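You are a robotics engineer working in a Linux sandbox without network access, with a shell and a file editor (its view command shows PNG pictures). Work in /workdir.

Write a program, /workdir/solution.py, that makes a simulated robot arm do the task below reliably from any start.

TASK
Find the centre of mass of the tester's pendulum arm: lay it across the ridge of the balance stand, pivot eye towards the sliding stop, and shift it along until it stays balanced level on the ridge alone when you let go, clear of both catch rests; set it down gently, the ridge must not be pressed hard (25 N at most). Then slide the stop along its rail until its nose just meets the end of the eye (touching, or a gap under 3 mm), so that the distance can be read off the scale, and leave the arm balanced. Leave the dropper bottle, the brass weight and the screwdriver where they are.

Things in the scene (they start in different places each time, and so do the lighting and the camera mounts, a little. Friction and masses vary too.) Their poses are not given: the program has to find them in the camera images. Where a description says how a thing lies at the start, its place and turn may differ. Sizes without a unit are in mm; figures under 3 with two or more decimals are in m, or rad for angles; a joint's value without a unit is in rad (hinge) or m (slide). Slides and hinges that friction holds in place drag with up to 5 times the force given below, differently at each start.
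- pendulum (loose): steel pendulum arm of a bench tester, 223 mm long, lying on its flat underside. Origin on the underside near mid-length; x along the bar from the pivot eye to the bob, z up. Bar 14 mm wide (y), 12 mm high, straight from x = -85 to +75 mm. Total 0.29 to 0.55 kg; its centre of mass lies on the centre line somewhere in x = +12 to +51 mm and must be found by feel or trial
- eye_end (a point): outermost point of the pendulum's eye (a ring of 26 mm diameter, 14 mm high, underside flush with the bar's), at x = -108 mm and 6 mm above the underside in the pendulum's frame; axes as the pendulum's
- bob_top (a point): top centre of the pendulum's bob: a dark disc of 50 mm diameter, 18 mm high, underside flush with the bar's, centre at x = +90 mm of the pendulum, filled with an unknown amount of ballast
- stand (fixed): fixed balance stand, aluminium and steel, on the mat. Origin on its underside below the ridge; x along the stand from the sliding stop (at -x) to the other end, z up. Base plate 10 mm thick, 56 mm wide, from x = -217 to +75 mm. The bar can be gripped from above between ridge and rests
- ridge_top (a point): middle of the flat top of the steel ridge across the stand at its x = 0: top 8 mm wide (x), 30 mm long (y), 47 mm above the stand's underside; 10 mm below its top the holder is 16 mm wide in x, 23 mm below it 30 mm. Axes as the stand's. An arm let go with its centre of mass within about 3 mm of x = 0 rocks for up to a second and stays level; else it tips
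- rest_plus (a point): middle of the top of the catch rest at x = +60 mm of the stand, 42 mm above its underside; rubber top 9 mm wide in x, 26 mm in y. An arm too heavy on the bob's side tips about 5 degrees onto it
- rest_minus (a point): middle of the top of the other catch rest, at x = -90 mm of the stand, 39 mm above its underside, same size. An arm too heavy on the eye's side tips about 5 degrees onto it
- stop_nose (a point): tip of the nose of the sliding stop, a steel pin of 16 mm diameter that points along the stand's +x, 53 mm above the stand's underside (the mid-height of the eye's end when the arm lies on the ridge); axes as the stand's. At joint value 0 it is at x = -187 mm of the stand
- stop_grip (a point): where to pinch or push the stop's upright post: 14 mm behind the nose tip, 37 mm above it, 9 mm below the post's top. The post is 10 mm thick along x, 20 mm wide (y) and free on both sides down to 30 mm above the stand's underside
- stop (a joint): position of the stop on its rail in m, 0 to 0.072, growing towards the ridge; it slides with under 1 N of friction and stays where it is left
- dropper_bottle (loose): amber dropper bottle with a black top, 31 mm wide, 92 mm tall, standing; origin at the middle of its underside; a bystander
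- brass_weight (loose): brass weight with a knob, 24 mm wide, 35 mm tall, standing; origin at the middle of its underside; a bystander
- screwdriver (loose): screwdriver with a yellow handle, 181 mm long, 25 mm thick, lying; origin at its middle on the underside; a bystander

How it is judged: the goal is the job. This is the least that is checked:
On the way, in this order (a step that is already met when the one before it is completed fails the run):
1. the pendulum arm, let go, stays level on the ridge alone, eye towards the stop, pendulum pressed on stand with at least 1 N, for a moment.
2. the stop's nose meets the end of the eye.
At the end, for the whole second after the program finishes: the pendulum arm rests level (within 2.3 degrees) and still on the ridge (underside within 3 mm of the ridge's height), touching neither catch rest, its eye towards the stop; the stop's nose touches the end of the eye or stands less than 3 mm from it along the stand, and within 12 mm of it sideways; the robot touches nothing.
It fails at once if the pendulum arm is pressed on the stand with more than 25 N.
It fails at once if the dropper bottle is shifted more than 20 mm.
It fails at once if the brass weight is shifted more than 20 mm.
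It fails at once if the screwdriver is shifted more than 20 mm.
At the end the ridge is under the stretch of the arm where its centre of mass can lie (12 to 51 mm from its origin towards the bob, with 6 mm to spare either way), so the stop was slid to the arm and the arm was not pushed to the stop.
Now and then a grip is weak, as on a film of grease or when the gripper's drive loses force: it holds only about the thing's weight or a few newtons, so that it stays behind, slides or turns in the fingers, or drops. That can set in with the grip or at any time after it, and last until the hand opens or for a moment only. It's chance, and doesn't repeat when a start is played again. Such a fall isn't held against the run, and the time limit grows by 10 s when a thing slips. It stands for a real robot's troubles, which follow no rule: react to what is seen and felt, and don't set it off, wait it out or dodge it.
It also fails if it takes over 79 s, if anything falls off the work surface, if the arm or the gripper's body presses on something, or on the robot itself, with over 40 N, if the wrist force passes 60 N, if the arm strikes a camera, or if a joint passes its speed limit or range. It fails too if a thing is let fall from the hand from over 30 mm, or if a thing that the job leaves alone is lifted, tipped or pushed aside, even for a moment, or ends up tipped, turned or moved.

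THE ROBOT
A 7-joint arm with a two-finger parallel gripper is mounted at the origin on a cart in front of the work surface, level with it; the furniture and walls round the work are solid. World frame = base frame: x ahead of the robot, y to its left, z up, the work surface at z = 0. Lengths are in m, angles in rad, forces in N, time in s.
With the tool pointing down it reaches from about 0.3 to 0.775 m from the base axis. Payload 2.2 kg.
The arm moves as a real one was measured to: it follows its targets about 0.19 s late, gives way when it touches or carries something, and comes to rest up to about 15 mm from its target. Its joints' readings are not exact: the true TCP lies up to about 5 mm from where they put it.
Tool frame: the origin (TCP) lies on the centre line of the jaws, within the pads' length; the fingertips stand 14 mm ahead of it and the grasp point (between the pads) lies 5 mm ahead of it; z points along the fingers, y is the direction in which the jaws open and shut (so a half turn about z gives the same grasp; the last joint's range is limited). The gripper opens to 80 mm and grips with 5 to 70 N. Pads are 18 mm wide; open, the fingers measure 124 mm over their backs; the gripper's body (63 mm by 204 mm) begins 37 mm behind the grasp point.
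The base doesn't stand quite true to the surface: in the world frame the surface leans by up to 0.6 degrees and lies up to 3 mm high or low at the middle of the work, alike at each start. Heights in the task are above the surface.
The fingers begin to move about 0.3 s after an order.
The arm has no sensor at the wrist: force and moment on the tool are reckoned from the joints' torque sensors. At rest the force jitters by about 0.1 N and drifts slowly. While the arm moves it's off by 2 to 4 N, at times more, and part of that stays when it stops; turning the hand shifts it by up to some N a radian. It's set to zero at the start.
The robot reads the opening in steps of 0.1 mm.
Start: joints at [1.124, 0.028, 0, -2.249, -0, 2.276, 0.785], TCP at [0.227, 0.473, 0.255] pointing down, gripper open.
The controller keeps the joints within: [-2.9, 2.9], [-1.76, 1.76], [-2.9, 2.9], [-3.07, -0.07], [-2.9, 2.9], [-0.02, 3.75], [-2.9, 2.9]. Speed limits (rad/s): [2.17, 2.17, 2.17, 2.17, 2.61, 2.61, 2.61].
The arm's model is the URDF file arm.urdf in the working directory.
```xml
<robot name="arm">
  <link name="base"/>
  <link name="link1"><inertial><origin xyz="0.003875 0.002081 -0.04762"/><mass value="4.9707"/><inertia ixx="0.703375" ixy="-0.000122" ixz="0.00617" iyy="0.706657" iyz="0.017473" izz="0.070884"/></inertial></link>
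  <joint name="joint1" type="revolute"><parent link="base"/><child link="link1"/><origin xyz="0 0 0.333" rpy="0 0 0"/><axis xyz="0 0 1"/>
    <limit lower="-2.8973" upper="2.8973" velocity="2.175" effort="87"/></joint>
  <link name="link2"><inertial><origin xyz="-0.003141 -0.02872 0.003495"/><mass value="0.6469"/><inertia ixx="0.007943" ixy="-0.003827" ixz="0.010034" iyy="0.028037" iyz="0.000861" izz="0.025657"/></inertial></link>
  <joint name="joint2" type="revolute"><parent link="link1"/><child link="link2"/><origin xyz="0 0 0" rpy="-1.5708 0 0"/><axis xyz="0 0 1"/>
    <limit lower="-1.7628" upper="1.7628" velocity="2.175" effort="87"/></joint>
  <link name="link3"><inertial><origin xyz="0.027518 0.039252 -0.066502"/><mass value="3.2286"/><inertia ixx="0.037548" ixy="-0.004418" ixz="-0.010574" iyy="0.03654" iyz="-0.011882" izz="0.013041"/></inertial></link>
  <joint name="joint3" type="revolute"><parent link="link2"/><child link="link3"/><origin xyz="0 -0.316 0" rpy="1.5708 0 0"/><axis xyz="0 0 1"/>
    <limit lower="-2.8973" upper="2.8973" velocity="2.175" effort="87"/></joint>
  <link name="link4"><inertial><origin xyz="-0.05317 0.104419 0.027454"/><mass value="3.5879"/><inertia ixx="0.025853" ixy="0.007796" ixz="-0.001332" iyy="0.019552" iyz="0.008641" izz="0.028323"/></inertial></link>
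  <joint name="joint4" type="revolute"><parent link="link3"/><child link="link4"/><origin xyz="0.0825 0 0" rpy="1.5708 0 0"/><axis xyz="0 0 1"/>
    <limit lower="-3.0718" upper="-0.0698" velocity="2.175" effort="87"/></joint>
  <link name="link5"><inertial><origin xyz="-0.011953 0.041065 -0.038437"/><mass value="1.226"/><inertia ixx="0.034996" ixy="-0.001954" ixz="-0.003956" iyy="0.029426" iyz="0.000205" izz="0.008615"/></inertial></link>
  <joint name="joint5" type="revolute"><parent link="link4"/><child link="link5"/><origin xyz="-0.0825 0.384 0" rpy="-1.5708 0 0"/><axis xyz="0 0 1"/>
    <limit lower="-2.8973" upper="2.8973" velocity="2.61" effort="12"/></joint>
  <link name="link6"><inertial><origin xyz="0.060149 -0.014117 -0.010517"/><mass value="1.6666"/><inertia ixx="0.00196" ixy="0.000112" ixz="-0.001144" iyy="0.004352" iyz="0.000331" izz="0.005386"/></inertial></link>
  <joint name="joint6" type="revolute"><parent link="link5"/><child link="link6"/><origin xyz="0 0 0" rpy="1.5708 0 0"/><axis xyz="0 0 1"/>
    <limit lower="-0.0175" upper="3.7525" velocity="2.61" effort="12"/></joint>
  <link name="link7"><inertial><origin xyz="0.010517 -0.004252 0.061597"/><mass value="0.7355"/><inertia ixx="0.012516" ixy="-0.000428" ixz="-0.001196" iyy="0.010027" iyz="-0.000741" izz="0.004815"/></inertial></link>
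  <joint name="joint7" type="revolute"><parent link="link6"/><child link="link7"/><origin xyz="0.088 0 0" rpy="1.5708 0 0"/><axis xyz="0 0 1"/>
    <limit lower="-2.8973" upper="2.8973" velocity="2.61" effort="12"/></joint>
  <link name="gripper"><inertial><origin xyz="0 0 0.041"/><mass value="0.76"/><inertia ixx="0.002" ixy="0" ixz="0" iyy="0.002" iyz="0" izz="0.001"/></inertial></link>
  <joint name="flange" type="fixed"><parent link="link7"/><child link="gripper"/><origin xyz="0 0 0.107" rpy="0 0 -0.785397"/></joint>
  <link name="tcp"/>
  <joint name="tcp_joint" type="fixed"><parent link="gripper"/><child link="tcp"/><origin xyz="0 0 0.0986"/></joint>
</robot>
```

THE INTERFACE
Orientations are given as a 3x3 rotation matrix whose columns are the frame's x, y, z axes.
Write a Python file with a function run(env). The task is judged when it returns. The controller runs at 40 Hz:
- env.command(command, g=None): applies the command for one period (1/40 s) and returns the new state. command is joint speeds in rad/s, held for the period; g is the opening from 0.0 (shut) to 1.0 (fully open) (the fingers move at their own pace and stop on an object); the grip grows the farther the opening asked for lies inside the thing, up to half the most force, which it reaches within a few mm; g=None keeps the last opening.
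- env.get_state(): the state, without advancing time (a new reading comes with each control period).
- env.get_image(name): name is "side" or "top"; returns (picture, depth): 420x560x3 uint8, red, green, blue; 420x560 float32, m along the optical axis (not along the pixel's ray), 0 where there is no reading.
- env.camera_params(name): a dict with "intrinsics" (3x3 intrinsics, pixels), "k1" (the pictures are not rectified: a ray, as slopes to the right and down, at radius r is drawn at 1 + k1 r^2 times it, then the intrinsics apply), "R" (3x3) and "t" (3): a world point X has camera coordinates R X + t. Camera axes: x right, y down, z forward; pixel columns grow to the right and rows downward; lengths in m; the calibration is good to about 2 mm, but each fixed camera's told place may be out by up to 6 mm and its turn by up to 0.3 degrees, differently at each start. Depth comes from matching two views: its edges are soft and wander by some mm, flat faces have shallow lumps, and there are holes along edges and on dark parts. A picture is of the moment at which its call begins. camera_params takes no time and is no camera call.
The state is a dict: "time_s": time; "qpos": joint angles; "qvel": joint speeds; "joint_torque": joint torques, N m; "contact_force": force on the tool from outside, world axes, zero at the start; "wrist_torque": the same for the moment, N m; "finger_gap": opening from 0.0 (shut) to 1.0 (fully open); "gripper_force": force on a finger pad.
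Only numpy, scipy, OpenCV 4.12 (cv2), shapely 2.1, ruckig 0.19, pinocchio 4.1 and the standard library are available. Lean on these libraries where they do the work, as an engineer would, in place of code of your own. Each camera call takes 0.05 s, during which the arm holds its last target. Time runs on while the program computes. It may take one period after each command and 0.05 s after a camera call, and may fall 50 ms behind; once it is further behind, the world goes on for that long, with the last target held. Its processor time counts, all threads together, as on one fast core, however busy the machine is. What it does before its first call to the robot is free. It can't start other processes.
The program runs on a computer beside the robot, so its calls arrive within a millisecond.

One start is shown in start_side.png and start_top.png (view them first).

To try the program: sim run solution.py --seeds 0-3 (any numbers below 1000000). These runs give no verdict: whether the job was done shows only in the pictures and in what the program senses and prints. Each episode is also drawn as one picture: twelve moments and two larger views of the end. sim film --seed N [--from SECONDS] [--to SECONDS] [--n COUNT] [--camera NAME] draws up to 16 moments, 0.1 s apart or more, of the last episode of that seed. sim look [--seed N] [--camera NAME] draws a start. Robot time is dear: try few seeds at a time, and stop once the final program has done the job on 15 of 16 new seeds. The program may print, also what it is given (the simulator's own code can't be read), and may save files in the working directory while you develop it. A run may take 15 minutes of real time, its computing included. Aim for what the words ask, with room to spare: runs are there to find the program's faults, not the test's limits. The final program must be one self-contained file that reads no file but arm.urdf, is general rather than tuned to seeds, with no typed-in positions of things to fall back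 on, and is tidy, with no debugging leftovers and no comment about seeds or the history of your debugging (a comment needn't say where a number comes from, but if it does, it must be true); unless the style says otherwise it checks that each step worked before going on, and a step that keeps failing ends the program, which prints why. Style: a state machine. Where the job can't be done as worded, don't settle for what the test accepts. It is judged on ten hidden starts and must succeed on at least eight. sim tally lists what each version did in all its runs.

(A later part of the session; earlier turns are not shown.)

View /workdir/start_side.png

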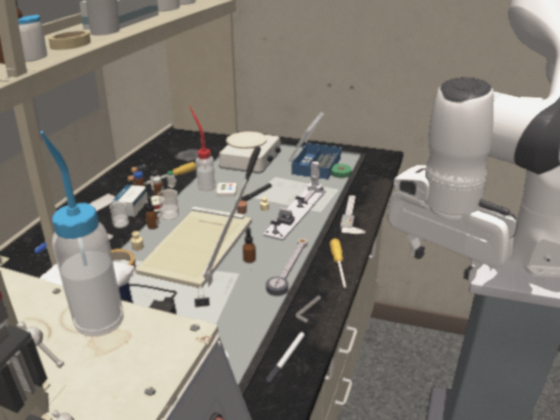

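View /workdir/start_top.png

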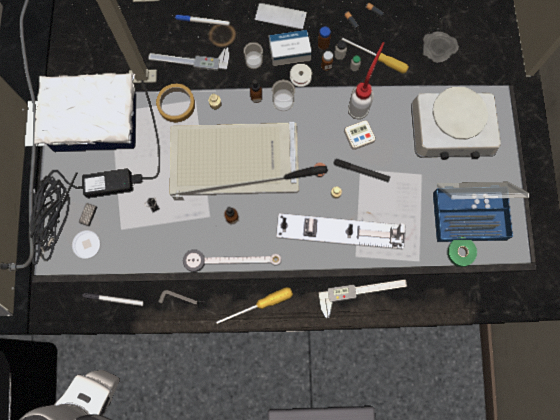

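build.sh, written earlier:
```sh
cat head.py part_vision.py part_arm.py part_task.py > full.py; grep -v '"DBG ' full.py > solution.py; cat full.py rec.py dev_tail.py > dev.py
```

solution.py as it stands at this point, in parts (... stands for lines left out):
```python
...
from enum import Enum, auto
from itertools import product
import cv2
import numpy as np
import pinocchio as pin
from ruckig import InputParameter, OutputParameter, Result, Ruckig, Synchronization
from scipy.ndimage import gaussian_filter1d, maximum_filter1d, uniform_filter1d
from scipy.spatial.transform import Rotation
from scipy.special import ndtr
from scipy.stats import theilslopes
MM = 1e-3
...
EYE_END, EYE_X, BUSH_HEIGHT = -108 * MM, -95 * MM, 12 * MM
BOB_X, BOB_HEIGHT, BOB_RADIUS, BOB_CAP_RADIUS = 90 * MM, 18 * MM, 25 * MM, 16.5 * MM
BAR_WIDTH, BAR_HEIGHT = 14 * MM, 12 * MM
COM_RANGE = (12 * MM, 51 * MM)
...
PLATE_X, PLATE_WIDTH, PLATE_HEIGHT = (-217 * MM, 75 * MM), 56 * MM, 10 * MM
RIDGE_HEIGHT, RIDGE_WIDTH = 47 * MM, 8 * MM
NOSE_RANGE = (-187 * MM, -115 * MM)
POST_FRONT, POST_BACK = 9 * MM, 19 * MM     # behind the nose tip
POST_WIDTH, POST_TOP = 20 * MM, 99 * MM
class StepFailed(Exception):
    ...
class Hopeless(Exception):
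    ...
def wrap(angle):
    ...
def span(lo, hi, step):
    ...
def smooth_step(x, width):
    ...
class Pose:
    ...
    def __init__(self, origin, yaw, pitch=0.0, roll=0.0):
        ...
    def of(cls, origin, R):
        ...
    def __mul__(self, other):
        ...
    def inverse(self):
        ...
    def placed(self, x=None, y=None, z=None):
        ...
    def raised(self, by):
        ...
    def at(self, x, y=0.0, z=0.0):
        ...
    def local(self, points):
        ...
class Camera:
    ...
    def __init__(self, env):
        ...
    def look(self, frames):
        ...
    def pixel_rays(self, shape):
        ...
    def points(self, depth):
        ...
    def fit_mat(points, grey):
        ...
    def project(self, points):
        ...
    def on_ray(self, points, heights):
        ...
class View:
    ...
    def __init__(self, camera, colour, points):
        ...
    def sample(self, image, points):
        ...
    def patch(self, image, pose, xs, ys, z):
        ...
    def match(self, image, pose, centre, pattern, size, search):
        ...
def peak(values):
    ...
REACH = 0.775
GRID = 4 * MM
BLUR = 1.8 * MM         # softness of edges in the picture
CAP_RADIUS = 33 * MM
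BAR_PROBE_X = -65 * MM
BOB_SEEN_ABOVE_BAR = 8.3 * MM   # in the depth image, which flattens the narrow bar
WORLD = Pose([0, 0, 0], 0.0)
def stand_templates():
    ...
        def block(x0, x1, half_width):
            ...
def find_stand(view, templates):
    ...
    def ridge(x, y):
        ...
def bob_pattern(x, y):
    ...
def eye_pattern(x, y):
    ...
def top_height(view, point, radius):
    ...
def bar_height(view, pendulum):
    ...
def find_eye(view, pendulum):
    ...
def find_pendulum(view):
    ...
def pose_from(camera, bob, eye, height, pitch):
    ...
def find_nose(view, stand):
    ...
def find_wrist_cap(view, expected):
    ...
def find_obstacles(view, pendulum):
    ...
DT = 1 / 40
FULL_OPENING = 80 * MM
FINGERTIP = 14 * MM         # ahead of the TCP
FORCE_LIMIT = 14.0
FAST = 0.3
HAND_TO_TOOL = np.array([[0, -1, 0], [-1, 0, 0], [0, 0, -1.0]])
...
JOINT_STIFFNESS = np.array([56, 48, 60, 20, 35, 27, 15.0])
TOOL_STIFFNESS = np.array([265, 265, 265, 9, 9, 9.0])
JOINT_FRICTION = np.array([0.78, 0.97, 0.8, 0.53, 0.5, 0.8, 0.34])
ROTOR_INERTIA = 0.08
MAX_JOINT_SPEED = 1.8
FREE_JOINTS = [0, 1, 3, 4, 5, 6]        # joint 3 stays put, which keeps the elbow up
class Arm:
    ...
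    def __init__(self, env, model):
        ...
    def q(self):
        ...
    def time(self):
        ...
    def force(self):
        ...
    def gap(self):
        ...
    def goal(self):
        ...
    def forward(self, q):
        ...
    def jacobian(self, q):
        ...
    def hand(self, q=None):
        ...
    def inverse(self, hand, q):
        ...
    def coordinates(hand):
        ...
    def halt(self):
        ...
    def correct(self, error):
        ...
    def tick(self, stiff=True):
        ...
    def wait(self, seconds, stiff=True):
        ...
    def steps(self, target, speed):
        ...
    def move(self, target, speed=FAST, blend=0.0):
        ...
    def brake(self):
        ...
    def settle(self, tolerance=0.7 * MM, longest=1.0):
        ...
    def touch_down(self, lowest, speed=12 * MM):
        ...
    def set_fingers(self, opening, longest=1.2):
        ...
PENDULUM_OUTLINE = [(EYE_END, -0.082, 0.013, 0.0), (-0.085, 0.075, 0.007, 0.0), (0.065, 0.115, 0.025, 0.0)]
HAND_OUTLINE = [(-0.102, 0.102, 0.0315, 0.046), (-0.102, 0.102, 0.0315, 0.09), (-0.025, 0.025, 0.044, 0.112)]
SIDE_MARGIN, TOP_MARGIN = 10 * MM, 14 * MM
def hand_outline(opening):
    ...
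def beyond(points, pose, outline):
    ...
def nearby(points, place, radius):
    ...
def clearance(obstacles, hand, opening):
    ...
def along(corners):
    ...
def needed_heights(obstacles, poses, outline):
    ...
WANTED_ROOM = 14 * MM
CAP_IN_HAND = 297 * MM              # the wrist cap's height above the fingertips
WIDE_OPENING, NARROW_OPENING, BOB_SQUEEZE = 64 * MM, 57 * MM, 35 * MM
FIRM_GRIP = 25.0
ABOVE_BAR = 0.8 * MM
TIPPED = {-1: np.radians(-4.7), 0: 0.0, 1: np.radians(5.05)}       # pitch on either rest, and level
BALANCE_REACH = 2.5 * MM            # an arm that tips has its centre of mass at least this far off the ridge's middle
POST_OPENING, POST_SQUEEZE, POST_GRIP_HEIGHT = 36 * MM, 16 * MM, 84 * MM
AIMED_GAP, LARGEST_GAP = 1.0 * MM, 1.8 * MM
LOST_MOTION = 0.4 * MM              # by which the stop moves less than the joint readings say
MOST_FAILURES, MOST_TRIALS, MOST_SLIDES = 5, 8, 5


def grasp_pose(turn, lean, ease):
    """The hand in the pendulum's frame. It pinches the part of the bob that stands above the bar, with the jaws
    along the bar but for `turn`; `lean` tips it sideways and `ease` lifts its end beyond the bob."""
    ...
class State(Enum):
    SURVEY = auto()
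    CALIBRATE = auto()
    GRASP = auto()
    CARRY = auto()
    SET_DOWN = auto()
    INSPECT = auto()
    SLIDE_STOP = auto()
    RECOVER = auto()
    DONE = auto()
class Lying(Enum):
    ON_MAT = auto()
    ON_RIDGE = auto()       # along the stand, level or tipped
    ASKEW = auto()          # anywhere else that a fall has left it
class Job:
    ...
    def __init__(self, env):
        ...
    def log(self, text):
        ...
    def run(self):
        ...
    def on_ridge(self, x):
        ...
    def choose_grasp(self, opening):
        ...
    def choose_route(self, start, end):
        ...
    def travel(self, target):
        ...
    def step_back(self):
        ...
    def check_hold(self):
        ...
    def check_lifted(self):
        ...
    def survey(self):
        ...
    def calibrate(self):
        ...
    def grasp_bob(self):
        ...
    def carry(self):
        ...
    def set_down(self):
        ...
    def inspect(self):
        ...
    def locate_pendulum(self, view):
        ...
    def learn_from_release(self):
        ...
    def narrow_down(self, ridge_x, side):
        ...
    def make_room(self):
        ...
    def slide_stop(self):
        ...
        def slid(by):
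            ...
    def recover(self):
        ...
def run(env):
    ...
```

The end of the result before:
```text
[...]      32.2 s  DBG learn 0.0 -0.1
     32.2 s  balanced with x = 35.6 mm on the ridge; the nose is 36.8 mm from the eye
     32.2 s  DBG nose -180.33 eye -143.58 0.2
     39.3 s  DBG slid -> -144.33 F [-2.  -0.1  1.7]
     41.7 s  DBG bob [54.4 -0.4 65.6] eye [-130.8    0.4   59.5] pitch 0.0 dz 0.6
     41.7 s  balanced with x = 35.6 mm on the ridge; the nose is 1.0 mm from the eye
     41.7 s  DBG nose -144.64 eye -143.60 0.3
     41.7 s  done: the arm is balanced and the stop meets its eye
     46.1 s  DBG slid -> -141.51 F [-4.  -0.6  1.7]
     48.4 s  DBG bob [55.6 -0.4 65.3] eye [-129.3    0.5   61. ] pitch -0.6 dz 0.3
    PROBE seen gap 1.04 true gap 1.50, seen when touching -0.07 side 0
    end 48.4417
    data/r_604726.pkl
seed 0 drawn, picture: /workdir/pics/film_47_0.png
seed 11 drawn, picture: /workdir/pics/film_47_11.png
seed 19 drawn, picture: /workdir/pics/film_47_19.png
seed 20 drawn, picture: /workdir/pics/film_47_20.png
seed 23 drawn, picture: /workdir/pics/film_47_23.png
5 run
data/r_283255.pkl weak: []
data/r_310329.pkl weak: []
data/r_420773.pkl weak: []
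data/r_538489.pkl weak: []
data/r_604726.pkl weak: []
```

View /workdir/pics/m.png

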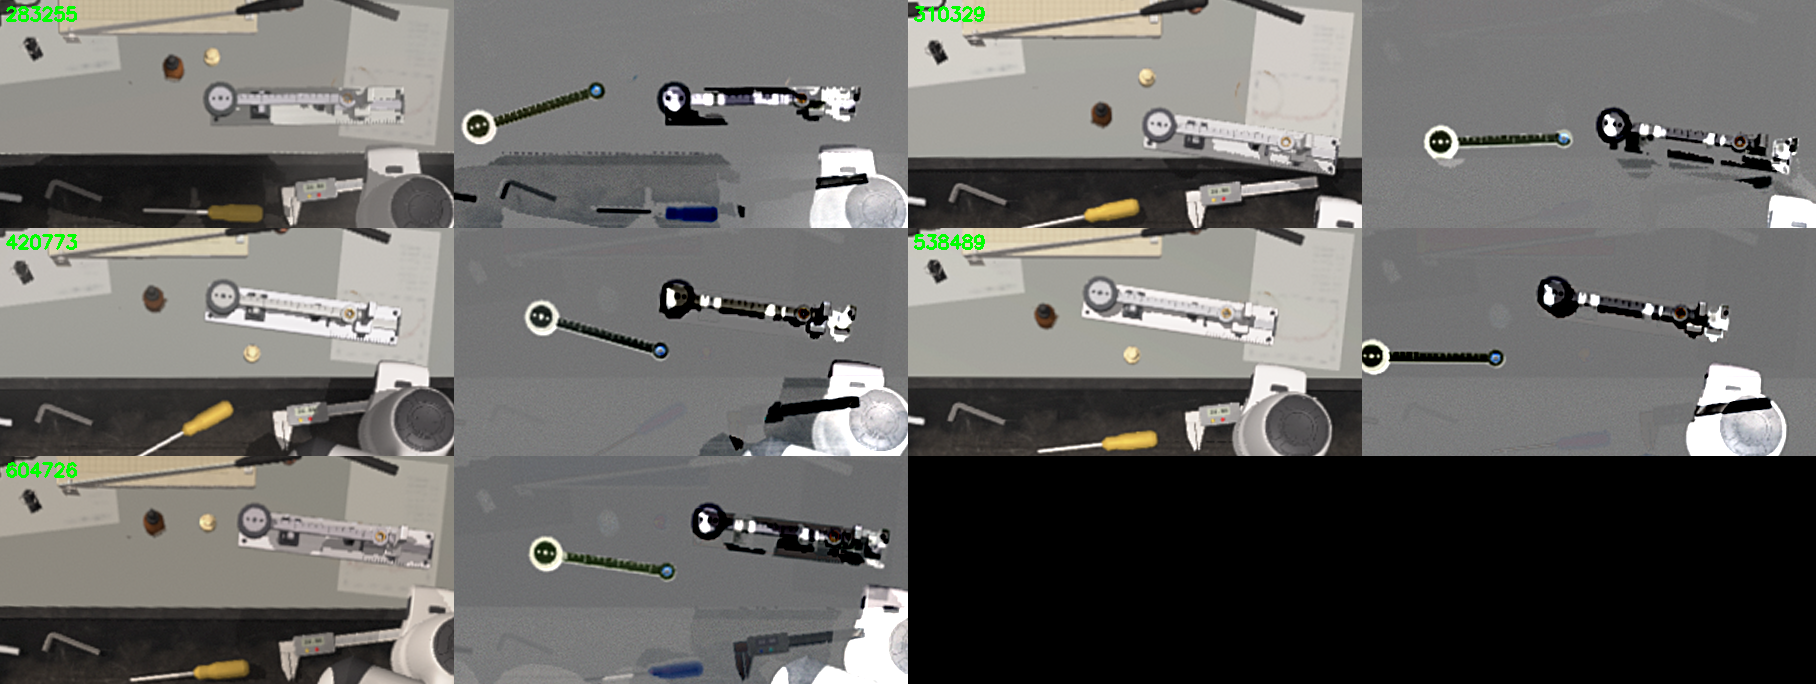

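```bash
cd /workdir; sed -i 's/AIMED_GAP, LARGEST_GAP = 1.0 \* MM, 1.8 \* MM/AIMED_GAP, LARGEST_GAP = 1.3 * MM, 2.0 * MM/; s/LOST_MOTION = 0.4/LOST_MOTION = 0.3/' part_task.py; sh build.sh; awk 'length>120{print FILENAME":"FNR": "length}' solution.py; sed -n '1,60p;175,470p' solution.py
```

```bash
cd /workdir; sed -n '470,1000p' solution.py
```

```text
solution.py:280: 128
solution.py:557: 123
solution.py:735: 123
solution.py:748: 123
solution.py:911: 133
solution.py:921: 121
"""Balance the pendulum arm on the ridge of the stand, then slide the stop up to its eye.

The balance point is found by trial: the arm is set down, let go and looked at, and the way it tips halves the
stretch where its centre of mass can lie. It is held by the bob with the jaws along the bar, which keeps the
hand's long body clear of the tall things on either side. All positions come from the top camera.
"""
from enum import Enum, auto
from itertools import product

import cv2
import numpy as np
import pinocchio as pin
from ruckig import InputParameter, OutputParameter, Result, Ruckig, Synchronization
from scipy.ndimage import gaussian_filter1d, maximum_filter1d, uniform_filter1d
from scipy.spatial.transform import Rotation
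from scipy.special import ndtr
from scipy.stats import theilslopes

MM = 1e-3

# Pendulum, in its own frame
EYE_END, EYE_X, BUSH_HEIGHT = -108 * MM, -95 * MM, 12 * MM
BOB_X, BOB_HEIGHT, BOB_RADIUS, BOB_CAP_RADIUS = 90 * MM, 18 * MM, 25 * MM, 16.5 * MM
BAR_WIDTH, BAR_HEIGHT = 14 * MM, 12 * MM
COM_RANGE = (12 * MM, 51 * MM)

# Stand, in its own frame
PLATE_X, PLATE_WIDTH, PLATE_HEIGHT = (-217 * MM, 75 * MM), 56 * MM, 10 * MM
RIDGE_HEIGHT, RIDGE_WIDTH = 47 * MM, 8 * MM
NOSE_RANGE = (-187 * MM, -115 * MM)
POST_FRONT, POST_BACK = 9 * MM, 19 * MM     # behind the nose tip
POST_WIDTH, POST_TOP = 20 * MM, 99 * MM


class StepFailed(Exception):
    """A step did not do what it should."""


class Hopeless(Exception):
    """Trying again would not help."""


def wrap(angle):
    return (angle + np.pi) % (2 * np.pi) - np.pi


def span(lo, hi, step):
    return np.arange(lo, hi + step / 2, step)


def smooth_step(x, width):
    """0 for x well below zero, 1 for x well above it."""
    return ndtr(x / width)


class Pose:
    """Place (x, y, height above the mat), heading, pitch (+x end up) and roll of a thing."""

    def __init__(self, origin, yaw, pitch=0.0, roll=0.0):
        self.origin, self.yaw, self.pitch, self.roll = np.array(origin, float), yaw, pitch, roll
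        return pose.at(centre[0] + shift[0], centre[1] + shift[1], centre[2]), score[i, j]


def peak(values):
    """Index of the largest value, to a fraction of a step."""
    i = int(np.argmax(values))
    if i in (0, len(values) - 1):
        return float(i)
    before, top, after = values[i - 1:i + 2]
    return i + 0.5 * (before - after) / min(before - 2 * top + after, -1e-12)


# ---------------------------------------------------------------- finding the things

REACH = 0.775
GRID = 4 * MM
BLUR = 1.8 * MM         # softness of edges in the picture
CAP_RADIUS = 33 * MM
BAR_PROBE_X = -65 * MM
BOB_SEEN_ABOVE_BAR = 8.3 * MM   # in the depth image, which flattens the narrow bar
WORLD = Pose([0, 0, 0], 0.0)


def stand_templates():
    """Height maps of the stand about its middle, with masks, for every heading."""
    offsets = span(-40 * GRID, 40 * GRID, GRID)
    grid = np.stack(np.broadcast_arrays(offsets[:, None], offsets[None, :], 0.0), -1)
    templates = []
    for yaw in np.radians(np.arange(0, 360, 4)):
        local = Pose([0, 0, 0], yaw).local(grid)
        x, y = local[..., 0] + np.mean(PLATE_X), abs(local[..., 1])

        def block(x0, x1, half_width):
            return smooth_step(x - x0, GRID) * smooth_step(x1 - x, GRID) * smooth_step(half_width - y, GRID)

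        height = (PLATE_HEIGHT * block(*PLATE_X, PLATE_WIDTH / 2) + 0.03 * block(-0.012, 0.012, 0.018)
                  + 0.03 * block(0.055, 0.065, 0.013) + 0.03 * block(-0.095, -0.085, 0.013)
                  + 0.008 * block(-0.2, -0.11, 0.007) + 0.025 * block(-0.212, -0.187, 0.015))
        mask = (x > PLATE_X[0] - 0.01) & (x < PLATE_X[1] + 0.01) & (y < PLATE_WIDTH / 2 + 0.012)
        templates.append((yaw, height.astype(np.float32), mask.astype(np.float32)))
    return templates


def find_stand(view, templates):
    """The stand's pose: roughly from the heights, then from the plate's edges and the ridge's top."""
    xs, ys = span(0.2, REACH + 0.16, GRID), span(-0.6, 0.6, GRID)
    heights = np.clip(view.patch(view.height, WORLD, xs, ys, 0.015), 0, RIDGE_HEIGHT)
    fits = []
    for yaw, model, mask in templates:
        energy = (model * model * mask).sum()
        misfit = (cv2.matchTemplate(heights * heights, mask, cv2.TM_CCORR)
                  - 2 * cv2.matchTemplate(heights, model * mask, cv2.TM_CCORR)) / energy + 1
        i, j = np.unravel_index(misfit.argmin(), misfit.shape)
        fits.append((misfit[i, j], yaw, xs[i + len(mask) // 2], ys[j + len(mask) // 2]))
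    misfit, yaw, x, y = min(fits)
    if misfit > 0.4:
        raise StepFailed("the stand is not in sight")
    stand = Pose(Pose([x, y, 0], yaw).at(-np.mean(PLATE_X)), yaw)

    for search in (9 * MM, 3 * MM):
        xs, ys = span(-0.17, 0.068, 2 * MM), span(-search, search, 0.5 * MM)
        edges = []
        for side in (1, -1):
            across = view.patch(view.grey, stand, xs, side * (PLATE_WIDTH / 2 + ys), PLATE_HEIGHT)
            fall = -np.gradient(cv2.blur(across, (3, 5)), axis=1)
            offsets = side * (ys[0] + 0.5 * MM * np.array([peak(row) for row in fall]))
            edges.append(theilslopes(offsets, xs, method="joint")[:2])
        slope, shift = np.mean(edges, 0)
        stand = Pose(stand.at(0.0, shift), stand.yaw + slope)

    def ridge(x, y):
        return smooth_step(RIDGE_WIDTH / 2 - abs(x), BLUR) + 0 * y

    top, score = view.match(view.grey, stand, (0, 0, RIDGE_HEIGHT), ridge, (8 * MM, 10 * MM), (7 * MM, 0))
    if score < 0.6:
        raise StepFailed("the ridge is not where the stand should have it")
    return Pose([top[0], top[1], 0], wrap(stand.yaw))


def bob_pattern(x, y):
    """A light cap in a dark ring."""
    r = np.hypot(x, y)
    return smooth_step(BOB_CAP_RADIUS - r, BLUR) + 0.5 * smooth_step(r - BOB_RADIUS, BLUR)


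def eye_pattern(x, y):
    """A brass bush."""
    return smooth_step(7 * MM - np.hypot(x, y), BLUR)


def top_height(view, point, radius):
    """Median height of what is seen round a point."""
    offsets = span(-radius, radius, 2 * MM)
    return float(np.median(view.patch(view.height, Pose(point, 0.0), offsets, offsets, 0.0)))


def bar_height(view, pendulum):
    """Height of the bar's top near the eye, at BAR_PROBE_X. Depth edges wander, so the bar's crest is followed."""
    xs = BAR_PROBE_X + span(-0.025, 0.025, 2 * MM)
    across = view.patch(view.height, pendulum, xs, span(-0.01, 0.01, MM), BAR_HEIGHT)
    return float(cv2.blur(across, (3, 3)).max(1).mean())


def find_eye(view, pendulum):
    """Centre of the eye's bush, near where a pose of the pendulum puts it."""
    eye, score = view.match(view.yellow, pendulum, (EYE_X, 0, BUSH_HEIGHT), eye_pattern, (11 * MM, 11 * MM), (14 * MM, 10 * MM))
    if score < 0.45:
        raise StepFailed("the pendulum's eye is not in sight")
    return eye


def find_pendulum(view):
    """Bob top, eye and pitch of the pendulum, wherever it lies face up: a bob with a bar that leads to a brass bush."""
    step = 2 * MM
    xs, ys = span(0.25, REACH + 0.1, step), span(-0.6, 0.6, step)
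    offsets = span(-11 * step, 11 * step, step)
    score = cv2.matchTemplate(view.patch(view.grey, WORLD, xs, ys, RIDGE_HEIGHT),
                              bob_pattern(offsets[:, None], offsets[None, :]).astype(np.float32),
                              cv2.TM_CCOEFF_NORMED)
    turns = np.radians(np.arange(0, 360, 0.75))
    outwards = np.stack([np.cos(turns), np.sin(turns), 0 * turns], -1)[:, None]
    sideways = 15 * MM * np.cross([0, 0, 1], outwards)
    best = (0.0, None, None)
    for i, j in np.argwhere((score > 0.6) & (score == cv2.dilate(score, np.ones((15, 15))))):
        bob = np.array([xs[i + 11], ys[j + 11], RIDGE_HEIGHT])
        height = top_height(view, bob, 10 * MM)
        if not BOB_HEIGHT / 2 < height < 0.2:
            continue
        bob = view.camera.on_ray(bob, height)
        bar = bob + outwards * span(0.035, 0.165, 5 * MM)[:, None]
        centre, left, right = (view.sample(view.height, bar + side * sideways) for side in (0, 1, -1))
        raised = np.clip((centre - np.maximum(left, right)) / (BAR_HEIGHT / 2), 0, 1).mean(1)
        brass = view.sample(view.yellow, bob + outwards * span(0.17, 0.195, 2 * MM)[:, None])
        brass = maximum_filter1d(np.clip(np.ptp(brass, axis=1) / 25, 0, 1), 5, mode="wrap")
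        merit = score[i, j] * uniform_filter1d(raised, 3, mode="wrap") * brass
        if merit.max() > best[0]:
            best = (merit.max(), bob, turns[merit.argmax()] + np.pi)
    merit, bob, yaw = best
    if merit < 0.3:
        raise StepFailed("the pendulum is not in sight")

    bob, _ = view.match(view.grey, Pose(bob, yaw), (0, 0, 0), bob_pattern, (21 * MM, 21 * MM), (4 * MM, 4 * MM))
    eye = find_eye(view, Pose(Pose(bob, yaw).at(-BOB_X, 0, -BUSH_HEIGHT), yaw))
    bob = view.camera.on_ray(bob, top_height(view, bob, 12 * MM))
    pitch = 0.0
    for _ in range(2):
        rise = bob[2] - bar_height(view, pose_from(view.camera, bob, eye, bob[2], pitch)) - BOB_SEEN_ABOVE_BAR
        pitch = np.arcsin(np.clip(rise / (BOB_X - BAR_PROBE_X), -0.7, 0.7))
    return bob, eye, pitch


def pose_from(camera, bob, eye, height, pitch):
    """The pendulum's pose from where its bob and eye are seen, given the height of the bob's top and the pitch."""
    bob = camera.on_ray(bob, height)
    eye = camera.on_ray(eye, Pose(bob, 0.0, pitch).at(EYE_X - BOB_X, 0, BUSH_HEIGHT - BOB_HEIGHT)[2])
    yaw = np.arctan2(bob[1] - eye[1], bob[0] - eye[0])
    return Pose(Pose(bob, yaw, pitch).at(-BOB_X, 0, -BOB_HEIGHT), yaw, pitch)


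def find_nose(view, stand):
    """The x of the stop's nose tip along the stand, from the front edge of the post's light top."""
    xs, ys = span(NOSE_RANGE[0] - 0.03, NOSE_RANGE[1] + 0.01, 0.5 * MM), span(-7 * MM, 7 * MM, MM)
    heights = uniform_filter1d(view.patch(view.height, stand, xs, ys, POST_TOP).mean(1), 21)
    if not 0.7 * POST_TOP < heights.max() < 1.2 * POST_TOP:
        raise StepFailed("the stop's post is not in sight")
    front = xs[heights.argmax()] + (POST_BACK - POST_FRONT) / 2
    xs = front + span(-8 * MM, 7 * MM, 0.25 * MM)
    fall = -gaussian_filter1d(view.patch(view.grey, stand, xs, ys, POST_TOP).mean(1), 3, order=1)
    return xs[0] + 0.25 * MM * peak(fall) + POST_FRONT


def find_wrist_cap(view, expected):
    """Centre of the dark cap on the robot's wrist: the circle, near where the joint readings put it,
    round which the picture grows lighter outwards."""
    step, search, size = 0.5 * MM, 22 * MM, CAP_RADIUS + 3 * MM
    plane = Pose([*expected[:2], top_height(view, expected, 15 * MM)], 0.0)
    offsets = span(-size - search, size + search, step)
    slopes = np.array(np.gradient(view.patch(view.grey, plane, offsets, offsets, 0.0)))
    slopes /= np.hypot(*slopes) + 3.0
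    spokes = np.array(np.meshgrid(span(-size, size, step), span(-size, size, step), indexing="ij"))
    ring = np.exp(-((np.hypot(*spokes) - CAP_RADIUS) / (1.5 * MM)) ** 2)
    score = sum(cv2.matchTemplate(slope, (spoke * ring / (CAP_RADIUS * ring.sum())).astype(np.float32), cv2.TM_CCORR)
                for slope, spoke in zip(slopes, spokes))
    i, j = np.unravel_index(score.argmax(), score.shape)
    if score[i, j] < 0.22 or abs(plane.origin[2] - expected[2]) > 0.02:
        raise StepFailed("the wrist is not seen where it should be")
    centre = plane.at(i * step - search, j * step - search)
    return view.camera.on_ray(centre, top_height(view, centre, 15 * MM))


def find_obstacles(view, pendulum):
    """Points on the tops of all that stands on the bench, but for the pendulum.
    The depth image flattens thin things, so their heights are restored from its curvature."""
    soft = cv2.GaussianBlur(view.height, (0, 0), 1.2)
    xx, yy, xy = (cv2.Sobel(soft, cv2.CV_32F, *order, scale=0.25) for order in ((2, 0), (0, 2), (1, 1)))
    steepness = np.hypot(*np.gradient(soft))
    crest = np.maximum(3.5 * (np.hypot((xx - yy) / 2, xy) - (xx + yy) / 2) - 1.5 * steepness, 0)
    robot = cv2.dilate(soft, np.ones((15, 15))) > 0.235
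    chosen = (soft > 0.02) & ~robot & (np.hypot(view.points[..., 0], view.points[..., 1]) < REACH + 0.15)
    points = view.camera.on_ray(view.points[chosen], (soft + crest)[chosen])
    x, y, z = pendulum.local(points).T
    points = points[(abs(x) > 0.125) | (abs(y) > BOB_RADIUS + 5 * MM) | (z > BOB_HEIGHT + 0.012)]
    points = points[np.argsort(-points[:, 2])]
    cells = np.floor(points[:, :2] / GRID).astype(int) @ [1, 10000]
    return points[np.unique(cells, return_index=True)[1]]


# ---------------------------------------------------------------- moving the arm

DT = 1 / 40
FULL_OPENING = 80 * MM
FINGERTIP = 14 * MM         # ahead of the TCP
FORCE_LIMIT = 14.0
FAST = 0.3
HAND_TO_TOOL = np.array([[0, -1, 0], [-1, 0, 0], [0, 0, -1.0]])

# The arm's own spring-like controller and its joint friction, fitted to logged motions
JOINT_STIFFNESS = np.array([56, 48, 60, 20, 35, 27, 15.0])
TOOL_STIFFNESS = np.array([265, 265, 265, 9, 9, 9.0])
JOINT_FRICTION = np.array([0.78, 0.97, 0.8, 0.53, 0.5, 0.8, 0.34])
ROTOR_INERTIA = 0.08
MAX_JOINT_SPEED = 1.8
FREE_JOINTS = [0, 1, 3, 4, 5, 6]        # joint 3 stays put, which keeps the elbow up


class Arm:
    """Servo for the hand. The hand's pose has its origin between the fingertips, x along the jaws' travel
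    and z up the fingers, and is given in the mat's frame."""

    def __init__(self, env, model):
        self.env, self.model, self.data = env, model, model.createData()
        self.frame = model.getFrameId("tcp")
        self.state = env.get_state()
        self.mat = WORLD                # the mat's frame as the joint readings have it
        self.opening = FULL_OPENING
        self.watch = None               # called in each period; may raise
        self.command = self.q
        self.load, self.allowed_load = np.zeros(3), FORCE_LIMIT
        self.integral, self.direction = np.zeros(7), np.zeros(7)
        self.planner, self.plan, self.planned = Ruckig(6, DT), InputParameter(6), OutputParameter(6)
        self.plan.synchronization = Synchronization.Phase
        self.plan.max_acceleration = np.ones(6)
        self.plan.max_jerk = [7, 7, 7, 25, 20, 20]
        self.halt()

    @property
    def q(self):
        return np.array(self.state["qpos"])

    @property
    def time(self):
        return self.state["time_s"]

    @property
    def force(self):
        return np.asarray(self.state["contact_force"])

    @property
    def gap(self):
        return self.state["finger_gap"] * FULL_OPENING

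    @property
    def goal(self):
        """Where the hand is being sent at this moment."""
        return Pose(self.plan.current_position[:3], *self.plan.current_position[3:])

    def forward(self, q):
        pin.framesForwardKinematics(self.model, self.data, q)
        return self.data.oMf[self.frame].translation.copy(), self.data.oMf[self.frame].rotation.copy()

    def jacobian(self, q):
        return pin.computeFrameJacobian(self.model, self.data, q, self.frame, pin.LOCAL_WORLD_ALIGNED)

    def hand(self, q=None):
        """The hand's pose at given joint angles, or as measured."""
        tcp, R = self.forward(self.q if q is None else q)
        return Pose.of(self.mat.local(tcp + FINGERTIP * R[:, 2]), self.mat.R.T @ R @ HAND_TO_TOOL.T)

    def inverse(self, hand, q):
        """Joint angles near q for a hand pose, or None."""
        rotation = self.mat.R @ hand.R @ HAND_TO_TOOL
        place = self.mat.at(*hand.origin) - FINGERTIP * rotation[:, 2]
        q = q.copy()
        for _ in range(30):
            tcp, R = self.forward(q)
            error = np.r_[place - tcp, pin.log3(rotation @ R.T)]
            if abs(error).max() < 1e-6:
                break
            q[FREE_JOINTS] += np.clip(np.linalg.solve(self.jacobian(q)[:, FREE_JOINTS], error), -0.3, 0.3)
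        in_range = (q > self.model.lowerPositionLimit + 0.08) & (q < self.model.upperPositionLimit - 0.08)
        return q if abs(error).max() < 1e-4 and in_range.all() else None

    @staticmethod
    def coordinates(hand):
        """A pose as six numbers, with the heading taken within the last joint's range."""
        middle = np.arctan2(hand.origin[1], hand.origin[0]) + 0.75 * np.pi
```

```text
        middle = np.arctan2(hand.origin[1], hand.origin[0]) + 0.75 * np.pi
        return np.r_[hand.origin, middle + wrap(hand.yaw - middle), hand.pitch, hand.roll]

    def halt(self):
        """Drop the motion under way and hold the hand where it is."""
        self.reference = self.expected = self.q
        self.delayed = [self.reference] * 4
        self.speed, self.expected_speed = np.zeros(7), np.zeros(7)
        self.plan.current_position = self.coordinates(self.hand())
        self.plan.current_velocity = self.plan.current_acceleration = np.zeros(6)

    def correct(self, error):
        """Allow for the hand, which is at rest, having been found to be off its readings by `error`."""
        self.mat = self.mat.placed(*self.mat.at(*np.negative(error)))
        self.plan.current_position = self.coordinates(self.hand(self.reference))

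    def tick(self, stiff=True):
        """One period towards the goal. The arm lags, so it is compared with a delayed copy of the reference;
        friction and inertia are fed forward. Unless stiff, it gives way and does not wind up."""
        q = self.q
        reference = self.inverse(self.goal, self.reference)
        if reference is None:
            self.halt()
            raise StepFailed("the hand cannot reach there")
        speed = (reference - self.reference) / DT
        error, speed_error = self.expected - q, self.expected_speed - self.state["qvel"]
        self.delayed = self.delayed[1:] + [reference]
        self.expected_speed = 0.29 * (self.delayed[0] - self.expected) / DT
        self.expected = self.expected + self.expected_speed * DT
        self.direction = np.clip(self.direction + speed * DT / 4e-4, -1, 1)
        if stiff:
            self.integral += 5.0 * error * DT

        J = self.jacobian(q)
        stiffness = np.diag(JOINT_STIFFNESS) + J.T @ (TOOL_STIFFNESS[:, None] * J)
        inertia = np.triu(pin.crba(self.model, self.data, q))
        inertia = inertia + np.triu(inertia, 1).T + ROTOR_INERTIA * np.eye(7)
        torque = (0.65 * JOINT_FRICTION * self.direction
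                  + inertia @ (5.5 * speed_error + 0.7 * (speed - self.speed) / DT))
        wanted = (reference + 0.085 * speed + 1.1 * error + 0.04 * speed_error + self.integral
                  + np.linalg.solve(stiffness, torque))
        step = np.clip(wanted - self.command, -MAX_JOINT_SPEED * DT, MAX_JOINT_SPEED * DT)
        self.reference, self.speed, self.command = reference, speed, self.command + step
        self.state = self.env.command(step / DT, self.opening / FULL_OPENING)
        self.load += 0.4 * (self.force - self.load)
        load = np.linalg.norm(self.load)
        if load < FORCE_LIMIT / 2:
            self.allowed_load = FORCE_LIMIT
        if load > self.allowed_load:
            self.allowed_load = load + FORCE_LIMIT / 2      # room to come to rest and back off
            self.halt()
            raise StepFailed("the hand ran into something")
        if self.watch:
            self.watch()

    def wait(self, seconds, stiff=True):
        for _ in range(round(seconds / DT)):
            self.tick(stiff)

    def steps(self, target, speed):
        """Move in a straight line, yielding the distance left after each period."""
        end = self.coordinates(target)
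        self.plan.target_position = end
        self.plan.max_velocity = [speed] * 3 + [1.2, 0.6, 0.6]
        self.plan.max_acceleration = [max(3 * speed, 0.3)] * 3 + [3, 2, 2]
        result = Result.Working
        while result == Result.Working:
            result = self.planner.update(self.plan, self.planned)
            self.planned.pass_to_input(self.plan)
            self.tick()
            yield np.linalg.norm((end - self.plan.current_position) * [1, 1, 1, 0.2, 0.2, 0.2])

    def move(self, target, speed=FAST, blend=0.0):
        """Move to a pose; with a blend, return that far short of it so that the next move rounds the corner."""
        for left in self.steps(target, speed):
            if left < blend:
                return

    def brake(self):
        """Bring the motion under way to a smooth stop."""
        speed, hardest = np.array(self.plan.current_velocity), np.array(self.plan.max_acceleration)
        stop = self.plan.current_position + speed * (abs(speed) / (2 * hardest) + 0.1)
        self.move(Pose(stop[:3], *stop[3:]))

    def settle(self, tolerance=0.7 * MM, longest=1.0):
        for _ in range(round(longest / DT)):
            self.tick()
            if np.linalg.norm(self.hand().origin - self.goal.origin) < tolerance and abs(self.expected_speed).max() < 0.01:
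                return

    def touch_down(self, lowest, speed=12 * MM):
        """Sink until something holds the hand up; False if nothing does above `lowest`."""
        forces, heights = [], []
        for _ in self.steps(self.goal.placed(z=lowest), speed):
            forces.append(self.force[2])
            heights.append(self.hand().origin[2])
            pressing = np.mean(forces[-3:]) - np.median(forces[-24:])
            stalled = len(heights) > 8 and heights[-4] - heights[-1] < speed * DT
            if (pressing > 2.0 and stalled) or pressing > 5.0:
                self.halt()
                return True
        return False

    def set_fingers(self, opening, longest=1.2):
        """Order an opening and wait until the fingers have stopped."""
        self.opening = opening
        self.wait(0.35, stiff=False)
        gaps = [self.gap]
        for _ in range(round(longest / DT)):
            self.tick(stiff=False)
            gaps.append(self.gap)
            if len(gaps) > 4 and np.ptp(gaps[-4:]) < 0.15 * MM:
                return


# ---------------------------------------------------------------- keeping clear

# Outlines as (x from, x to, half width, height of the underside)
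PENDULUM_OUTLINE = [(EYE_END, -0.082, 0.013, 0.0), (-0.085, 0.075, 0.007, 0.0), (0.065, 0.115, 0.025, 0.0)]
HAND_OUTLINE = [(-0.102, 0.102, 0.0315, 0.046), (-0.102, 0.102, 0.0315, 0.09), (-0.025, 0.025, 0.044, 0.112)]
SIDE_MARGIN, TOP_MARGIN = 10 * MM, 14 * MM


def hand_outline(opening):
    """The hand's body, the wrist and both tapering fingers."""
    fingers = [(opening / 2, opening / 2 + thickness, 0.0105, z)
               for thickness, z in ((0.012, 0.0), (0.017, 0.018), (0.022, 0.03))]
    return HAND_OUTLINE + fingers + [(-x1, -x0, half, z) for x0, x1, half, z in fingers]


def beyond(points, pose, outline):
    """For each part of an outline and each point: how far the point lies beside the column in which the part
    comes down, and how far below the part."""
    x, y, z = pose.local(points).T
    x0, x1, half, underside = np.array(outline).T[..., None]
    below = (underside - z) / pose.R[2, 2]
    x, y = x + below * pose.R[2, 0], y + below * pose.R[2, 1]
    return np.hypot(np.maximum(np.maximum(x0 - x, x - x1), 0), np.maximum(abs(y) - half, 0)), below


def nearby(points, place, radius):
    return points[np.hypot(points[:, 0] - place[0], points[:, 1] - place[1]) < radius]


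def clearance(obstacles, hand, opening):
    """Least distance from the obstacles to a hand that comes down from above."""
    beside, below = beyond(nearby(obstacles, hand.origin, 0.15), hand, hand_outline(opening))
    return np.hypot(beside, np.maximum(below, 0)).min(initial=0.05)


def along(corners):
    """Poses at short intervals on the straight legs between corners."""
    for a, b in zip(corners, corners[1:]):
        a, b = Arm.coordinates(a), Arm.coordinates(b)
        count = 2 + int(np.linalg.norm((b - a)[:4] * [1, 1, 0, 0.2]) / 0.012)
        yield from (Pose(c[:3], *c[3:]) for c in np.linspace(a, b, count))


def needed_heights(obstacles, poses, outline):
    """For each pose of a way, the height at which an outline passes just over the obstacles.
    What stands within the side margin of either end only must not be approached more closely than it is there."""
    gaps = [beyond(obstacles, pose.placed(z=0), outline) for pose in poses]
    margin = SIDE_MARGIN
    for beside, _ in (gaps[0], gaps[-1]):
        margin = np.where(beside > 2 * MM, np.minimum(margin, beside - MM), margin)
    return [(-below[beside < margin]).max(initial=0.0) for beside, below in gaps]


# ---------------------------------------------------------------- the job

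WANTED_ROOM = 14 * MM
CAP_IN_HAND = 297 * MM              # the wrist cap's height above the fingertips
WIDE_OPENING, NARROW_OPENING, BOB_SQUEEZE = 64 * MM, 57 * MM, 35 * MM
FIRM_GRIP = 25.0
ABOVE_BAR = 0.8 * MM
TIPPED = {-1: np.radians(-4.7), 0: 0.0, 1: np.radians(5.05)}       # pitch on either rest, and level
BALANCE_REACH = 2.5 * MM            # an arm that tips has its centre of mass at least this far off the ridge's middle
POST_OPENING, POST_SQUEEZE, POST_GRIP_HEIGHT = 36 * MM, 16 * MM, 84 * MM
AIMED_GAP, LARGEST_GAP = 1.3 * MM, 2.0 * MM
LOST_MOTION = 0.3 * MM              # by which the stop moves less than the joint readings say
MOST_FAILURES, MOST_TRIALS, MOST_SLIDES = 5, 8, 5


def grasp_pose(turn, lean, ease):
    """The hand in the pendulum's frame. It pinches the part of the bob that stands above the bar, with the jaws
    along the bar but for `turn`; `lean` tips it sideways and `ease` lifts its end beyond the bob."""
    height = BAR_HEIGHT + ABOVE_BAR + abs(np.tan(lean)) * BAR_WIDTH / 2 + np.tan(ease) * 0.04
    return Pose([BOB_X, 0, height], turn, ease, lean)


class State(Enum):
    SURVEY = auto()
    CALIBRATE = auto()
    GRASP = auto()
    CARRY = auto()
    SET_DOWN = auto()
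    INSPECT = auto()
    SLIDE_STOP = auto()
    RECOVER = auto()
    DONE = auto()


class Lying(Enum):
    ON_MAT = auto()
    ON_RIDGE = auto()       # along the stand, level or tipped
    ASKEW = auto()          # anywhere else that a fall has left it


class Job:
    """One method for each state; each returns the next state or raises StepFailed."""

    def __init__(self, env):
        self.templates = stand_templates()
        self.arm = Arm(env, pin.buildModelFromUrdf("arm.urdf"))
        self.camera = Camera(env)
        self.stand = self.pendulum = self.obstacles = self.bystanders = None
        self.lying = Lying.ON_MAT
        self.calibrated = False
        self.com = COM_RANGE            # where the centre of mass can still be
        self.trial = None               # the x of the pendulum that is to go on the ridge
        self.grasp = None               # the hand in the pendulum's frame
        self.picked = None              # the hand's pose when it took hold
        self.released = None            # the pendulum's pose, by the joint readings, when it was let go
        self.nose = self.nose_goal = None
        self.trials = self.slides = 0

    def log(self, text):
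        print(f"{self.arm.time:5.1f} s  {text}")

    def run(self):
        handlers = {State.SURVEY: self.survey, State.CALIBRATE: self.calibrate, State.GRASP: self.grasp_bob,
                    State.CARRY: self.carry, State.SET_DOWN: self.set_down, State.INSPECT: self.inspect,
                    State.SLIDE_STOP: self.slide_stop, State.RECOVER: self.recover}
        state, failures = State.SURVEY, 0
        while state is not State.DONE:
            try:
                state = handlers[state]()
            except StepFailed as reason:
                self.log(f"{state.name} failed: {reason}")
                self.arm.watch = None
                failures += 1
                if failures > MOST_FAILURES:
                    raise Hopeless("too many steps have failed") from reason
                state = State.RECOVER
        self.log("done: the arm is balanced and the stop meets its eye")

    # ------------------------------------------------------------ planning

    def on_ridge(self, x):
        """The pendulum level on the stand, with its point x on the ridge."""
        return Pose(self.stand.at(-x, 0, RIDGE_HEIGHT), self.stand.yaw)

    def choose_grasp(self, opening):
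        """The next trial point, and the squarest grasp that leaves room both at the pick and at the ridge."""
        middle = np.mean(self.com)
        around_pick = self.bystanders if self.lying is Lying.ON_RIDGE else self.obstacles
        best = (np.inf,)
        for turn, lean, ease in product((0, 10, -10, 20, -20, 28, -28), (0, 4, -4, 8, -8), (0, 1.8)):
            awkward = 5 * (turn / 20) ** 2 + 6 * (lean / 8) ** 2 + ease * (1 + abs(lean))
            if awkward >= best[0]:
                continue
            grasp = grasp_pose(*np.radians([turn, lean, ease]))
            at_pick = clearance(around_pick, self.pendulum * grasp, opening)
            for shift in np.linspace(0, max(np.ptp(self.com) / 2, BALANCE_REACH), 5):
                at_ridge = clearance(self.bystanders, self.on_ridge(middle + shift) * grasp, NARROW_OPENING)
                tight = sum((max(WANTED_ROOM - room, 0) / MM) ** 2 / 8 + 100 * (room < MM) for room in (at_pick, at_ridge))
                cost = awkward + tight + 2 * shift / MM
                if cost < best[0]:
                    best = (cost, min(at_pick, at_ridge), middle + shift, grasp)
        _, room, self.trial, self.grasp = best
        if room < MM:
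            raise StepFailed("there is no room for the hand")

    def choose_route(self, start, end):
        """Corners of a low, short way for the hand that avoids carrying the pendulum over other things."""
        routes = [[start, end]]
        for lane in end.origin[0] + span(-0.12, 0.04, 0.02):
            if lane > min(start.origin[0], end.origin[0]) - 0.07:
                routes += [[start, first.placed(lane, start.origin[1]), end.placed(x=lane), end] for first in (start, end)]
        held = self.grasp.inverse()
        post = self.stand.at(self.nose - POST_FRONT, span(-0.01, 0.01, 0.01), POST_TOP)
        things = np.vstack([nearby(self.bystanders, (start.origin + end.origin) / 2, 0.35), post])
        things = things[things[:, 2] > 0.027]
        best = (np.inf,)
        for route in routes:
            poses = list(along(route))
            under = needed_heights(things, [pose * held for pose in poses], PENDULUM_OUTLINE)
            hand = max(needed_heights(things, poses, hand_outline(2 * BOB_RADIUS)))
            height = TOP_MARGIN + max(max(RIDGE_HEIGHT, *under) + self.grasp.origin[2], hand, start.origin[2])
            cost = 0.012 * len(poses) + 3 * height + 0.5 * sum(under)
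            if cost < best[0]:
                best = (cost, [corner.placed(z=height) for corner in route])
        return best[1]

    # ------------------------------------------------------------ motions

    def travel(self, target):
        """Take the empty hand up and across to above a pose; returns the pose it is about to reach."""
        arm = self.arm
        tall = self.obstacles[self.obstacles[:, 2] > POST_TOP]
        needed = needed_heights(tall, list(along([arm.goal, target])), hand_outline(arm.opening))
        height = TOP_MARGIN + max(POST_TOP, *needed)
        if arm.goal.origin[2] < height:
            arm.move(arm.goal.placed(z=height), blend=6 * MM)
        above = target.placed(z=height)
        arm.move(above, blend=6 * MM)
        return above

    def step_back(self):
        """Take the hand towards the robot, out of the camera's way."""
        hand = self.arm.goal
        nearest = min(hand.origin[0], *self.stand.at(np.array(PLATE_X))[:, 0])
        self.arm.move(self.travel(hand.placed(x=max(nearest - 0.18, 0.35))))
        self.arm.wait(0.2)

    def check_hold(self):
        if abs(self.arm.gap - 2 * BOB_RADIUS) > 4 * MM:
            raise StepFailed("the bob is not between the fingers")

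    def check_lifted(self):
        """The eye must have come up with the hand. As the jaws centre the bob, it also shows the readings' error."""
        self.arm.wait(0.4)
        view = self.camera.look(2)
        self.arm.tick()
        held = self.arm.hand() * self.grasp.inverse()
        eye = find_eye(view, held)
        sag = held.at(BAR_PROBE_X, 0, BAR_HEIGHT)[2] - bar_height(view, held)
        if sag > 0.012:
            raise StepFailed("the pendulum hangs down in the fingers")
        self.arm.correct(held.R[:, 0] * (held.local(eye)[0] - EYE_X))

    # ------------------------------------------------------------ states

    def survey(self):
        """Find the stand, the stop, the pendulum and what is in the way."""
        view = self.camera.look(4)
        stand = find_stand(view, self.templates)
        self.pendulum = pose_from(self.camera, *find_pendulum(view)[:2], BOB_HEIGHT, 0.0)
        self.obstacles = find_obstacles(view, self.pendulum)
        x, y, _ = stand.local(self.obstacles).T
        self.bystanders = self.obstacles[(abs(x - np.mean(PLATE_X)) > np.ptp(PLATE_X) / 2 + 0.01)
                                         | (abs(y) > PLATE_WIDTH / 2 + 5 * MM)]
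        self.nose, self.stand = find_nose(view, stand), stand
        self.arm.mat = self.camera.mat
        self.arm.halt()
        return State.CALIBRATE

    def calibrate(self):
        """Hold the hand above the bob and compare the wrist's place in the picture with the joint readings."""
        arm = self.arm
        arm.opening = WIDE_OPENING
        arm.move(self.travel(Pose(self.pendulum.at(BOB_X), self.pendulum.yaw)))
        arm.wait(0.4)
        view = self.camera.look(2)
        arm.tick()
        expected = arm.hand().at(0, 0, CAP_IN_HAND)
        error = find_wrist_cap(view, expected) - expected
        arm.correct(error)
        self.calibrated = True
        return State.GRASP

    def grasp_bob(self):
        """Pinch the bob. Off the ridge, the height is found by touching the bar with the inner finger."""
        arm = self.arm
        self.trials += 1
        if self.trials > MOST_TRIALS:
            raise Hopeless("the arm has not balanced in any trial")
        arm.opening = NARROW_OPENING if self.lying is Lying.ON_RIDGE else WIDE_OPENING
        self.choose_grasp(arm.opening)
        target = self.pendulum * self.grasp
        arm.move(self.travel(target))
        arm.move(target.raised(12 * MM), 0.15)
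        arm.settle(1.5 * MM)
        if self.lying is not Lying.ON_RIDGE:
            if not arm.touch_down(target.origin[2] - 15 * MM):
                raise StepFailed("the finger did not meet the bar")
            found = arm.hand().origin[2] + ABOVE_BAR - target.origin[2]
            if self.lying is Lying.ON_MAT:
                arm.correct([0, 0, -found])
            else:
                target = target.raised(found)
        arm.move(target, 0.025)
        arm.settle(0.5 * MM)
        self.picked = target
        arm.set_fingers(BOB_SQUEEZE)
        arm.halt()
        self.check_hold()
        if arm.state["gripper_force"] < FIRM_GRIP:
            raise StepFailed("the grip is weak")
        return State.CARRY

    def carry(self):
        """Lift the pendulum and bring its trial point just above the ridge."""
        arm = self.arm
        target = self.on_ridge(self.trial) * self.grasp
        arm.watch = self.check_hold
        if self.lying is Lying.ON_RIDGE:
            arm.move(arm.goal.raised(8 * MM), 0.05, blend=2 * MM)
            arm.move(target.raised(7 * MM), 0.05)
        else:
            level = Pose(self.picked.origin, self.pendulum.yaw) * self.grasp.placed(0, 0, 0)
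            route = self.choose_route(level, target)
            arm.move(arm.goal.placed(z=route[0].origin[2]), 0.15, blend=5 * MM)
            arm.move(route[0], 0.15)
            self.check_lifted()
            for corner in route[1:-1]:
                arm.move(corner, 0.2, blend=5 * MM)
            arm.move(route[-1], 0.2)
            arm.move(target.raised(9 * MM), 0.1)
        arm.settle()
        return State.SET_DOWN

    def set_down(self):
        """Sink until the ridge takes the weight, let go and get out of the camera's way."""
        arm = self.arm
        if not arm.touch_down(RIDGE_HEIGHT + self.grasp.origin[2] - 8 * MM):
            raise StepFailed("the pendulum did not meet the ridge")
        arm.watch = None
        self.released = arm.hand() * self.grasp.inverse()
        arm.set_fingers(NARROW_OPENING)
        self.step_back()
        return State.INSPECT

    def inspect(self):
        """See how the pendulum lies and where the stop is, and decide what is left to do."""
        view = self.camera.look(4)
        side = self.locate_pendulum(view)
        if self.lying is not Lying.ON_RIDGE:
            self.log("the pendulum is not on the ridge")
            self.released = None
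            return self.make_room()
        self.nose = find_nose(view, self.stand)
        ridge_x = self.pendulum.local(self.stand.at(0, 0, RIDGE_HEIGHT))[0]
        self.learn_from_release()
        if side:
            self.log(f"with x = {ridge_x / MM:.1f} mm on the ridge it tips towards the {'eye' if side > 0 else 'bob'}")
            self.narrow_down(ridge_x, side)
            return self.make_room()

        eye_x, eye_y, _ = self.stand.local(self.pendulum.at(EYE_END))
        self.com = (ridge_x - BALANCE_REACH, ridge_x + BALANCE_REACH)
        self.log(f"balanced with x = {ridge_x / MM:.1f} mm on the ridge; the nose is {(eye_x - self.nose) / MM:.1f} mm from the eye")
        if abs(eye_y) > 7 * MM:
            self.log("the eye is out of line with the nose")
            return self.make_room()
        if abs(eye_x - self.nose) < LARGEST_GAP:
            return State.DONE
        self.nose_goal = eye_x - AIMED_GAP
        return State.SLIDE_STOP

    def locate_pendulum(self, view):
        """Update the pendulum's pose; on the ridge, returns 0 if it is level, -1 if the bob is down, 1 if the eye is."""
        bob, eye, pitch = find_pendulum(view)
        side = min(TIPPED, key=lambda s: abs(TIPPED[s] - pitch))
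        eye = self.camera.on_ray(eye, bob[2] - np.sin(pitch) * (BOB_X - EYE_X) + BUSH_HEIGHT - BOB_HEIGHT)
        (bob_x, bob_y, _), (eye_x, eye_y, _) = self.stand.local(bob), self.stand.local(eye)
        seated_height = RIDGE_HEIGHT + BOB_HEIGHT + np.sin(TIPPED[side]) * (bob_x + side * RIDGE_WIDTH / 2)
        if (0.025 < bob_x < 0.09 and eye_x < bob_x and max(abs(bob_y), abs(eye_y)) < 0.018
                and abs(bob[2] - seated_height) < 7 * MM and abs(pitch) < np.radians(8)):
            self.lying, self.pendulum = Lying.ON_RIDGE, pose_from(self.camera, bob, eye, seated_height, TIPPED[side])
        elif bob[2] < BOB_HEIGHT + 6 * MM and abs(pitch) < np.radians(2):
            self.lying, self.pendulum = Lying.ON_MAT, pose_from(self.camera, bob, eye, BOB_HEIGHT, 0.0)
        else:
            self.lying, self.pendulum = Lying.ASKEW, pose_from(self.camera, bob, eye, bob[2], pitch)
        return side

    def learn_from_release(self):
        """The jaws centre the bob and the ridge sets its height, so where it was left shows the readings' error."""
        if self.released is None:
            return
        lengthways = (self.pendulum.at(BOB_X) - self.released.at(BOB_X)) @ self.stand.R[:, 0]
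        upwards = RIDGE_HEIGHT - self.released.origin[2]
        if abs(lengthways) < 7 * MM:
            self.arm.correct(lengthways * self.stand.R[:, 0])
        if abs(upwards) < 2.5 * MM and self.grasp.pitch == 0:
            self.arm.correct([0, 0, upwards])
        self.released = None

    def narrow_down(self, ridge_x, side):
        """Halve the stretch where the centre of mass can be; reopen it if the trials contradict each other."""
        lo, hi = self.com
        edge = ridge_x - side * BALANCE_REACH
        lo, hi = (lo, min(hi, edge)) if side > 0 else (max(lo, edge), hi)
        self.com = (lo, hi) if lo <= hi else tuple(sorted((edge, edge - side * BALANCE_REACH)))

    def make_room(self):
        """Go on to another trial, but first draw the stop back if the eye could run into it."""
        self.nose_goal = EYE_END - COM_RANGE[1] - 0.015
        return State.SLIDE_STOP if self.nose > self.nose_goal + 7 * MM else State.GRASP

    def slide_stop(self):
        """Pinch the post from the sides and slide it by the distance that was seen."""
        arm = self.arm
        self.slides += 1
        if self.slides > MOST_SLIDES:
            raise Hopeless("the stop does not stay where it should")
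        post_x = self.nose - (POST_FRONT + POST_BACK) / 2
        post = Pose(self.stand.at(post_x, 0, POST_GRIP_HEIGHT), self.stand.yaw + np.pi / 2)
        arm.opening = POST_OPENING
        arm.move(self.travel(post))
        arm.move(post, 0.1)
        arm.settle()
        for opening in np.linspace(POST_OPENING - 4 * MM, POST_SQUEEZE, 26):       # slowly, as the post cannot give way
            arm.opening = opening
            arm.tick(stiff=False)
        arm.set_fingers(POST_SQUEEZE)
        if abs(arm.gap - POST_WIDTH) > 2.5 * MM:
            raise StepFailed("the post is not between the fingers")
        arm.halt()
        start, distance = arm.goal, self.nose_goal - self.nose
        distance += np.sign(distance) * LOST_MOTION

        def slid(by):
            return start.placed(*(start.origin + by * self.stand.R[:, 0]))

        if abs(distance) > 5 * MM:
            arm.move(slid(distance - 4 * MM * np.sign(distance)), 0.04)
        arm.move(slid(distance), 6 * MM)
        arm.wait(0.5)
        self.nose += (arm.hand().origin - start.origin) @ self.stand.R[:, 0]
        arm.halt()
        arm.set_fingers(POST_OPENING)
        self.step_back()
        return State.INSPECT

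    def recover(self):
        """Put back what is still held, get clear, and start again from a fresh look."""
        arm = self.arm
        if self.stand is None:
            return State.SURVEY
        arm.brake()
```

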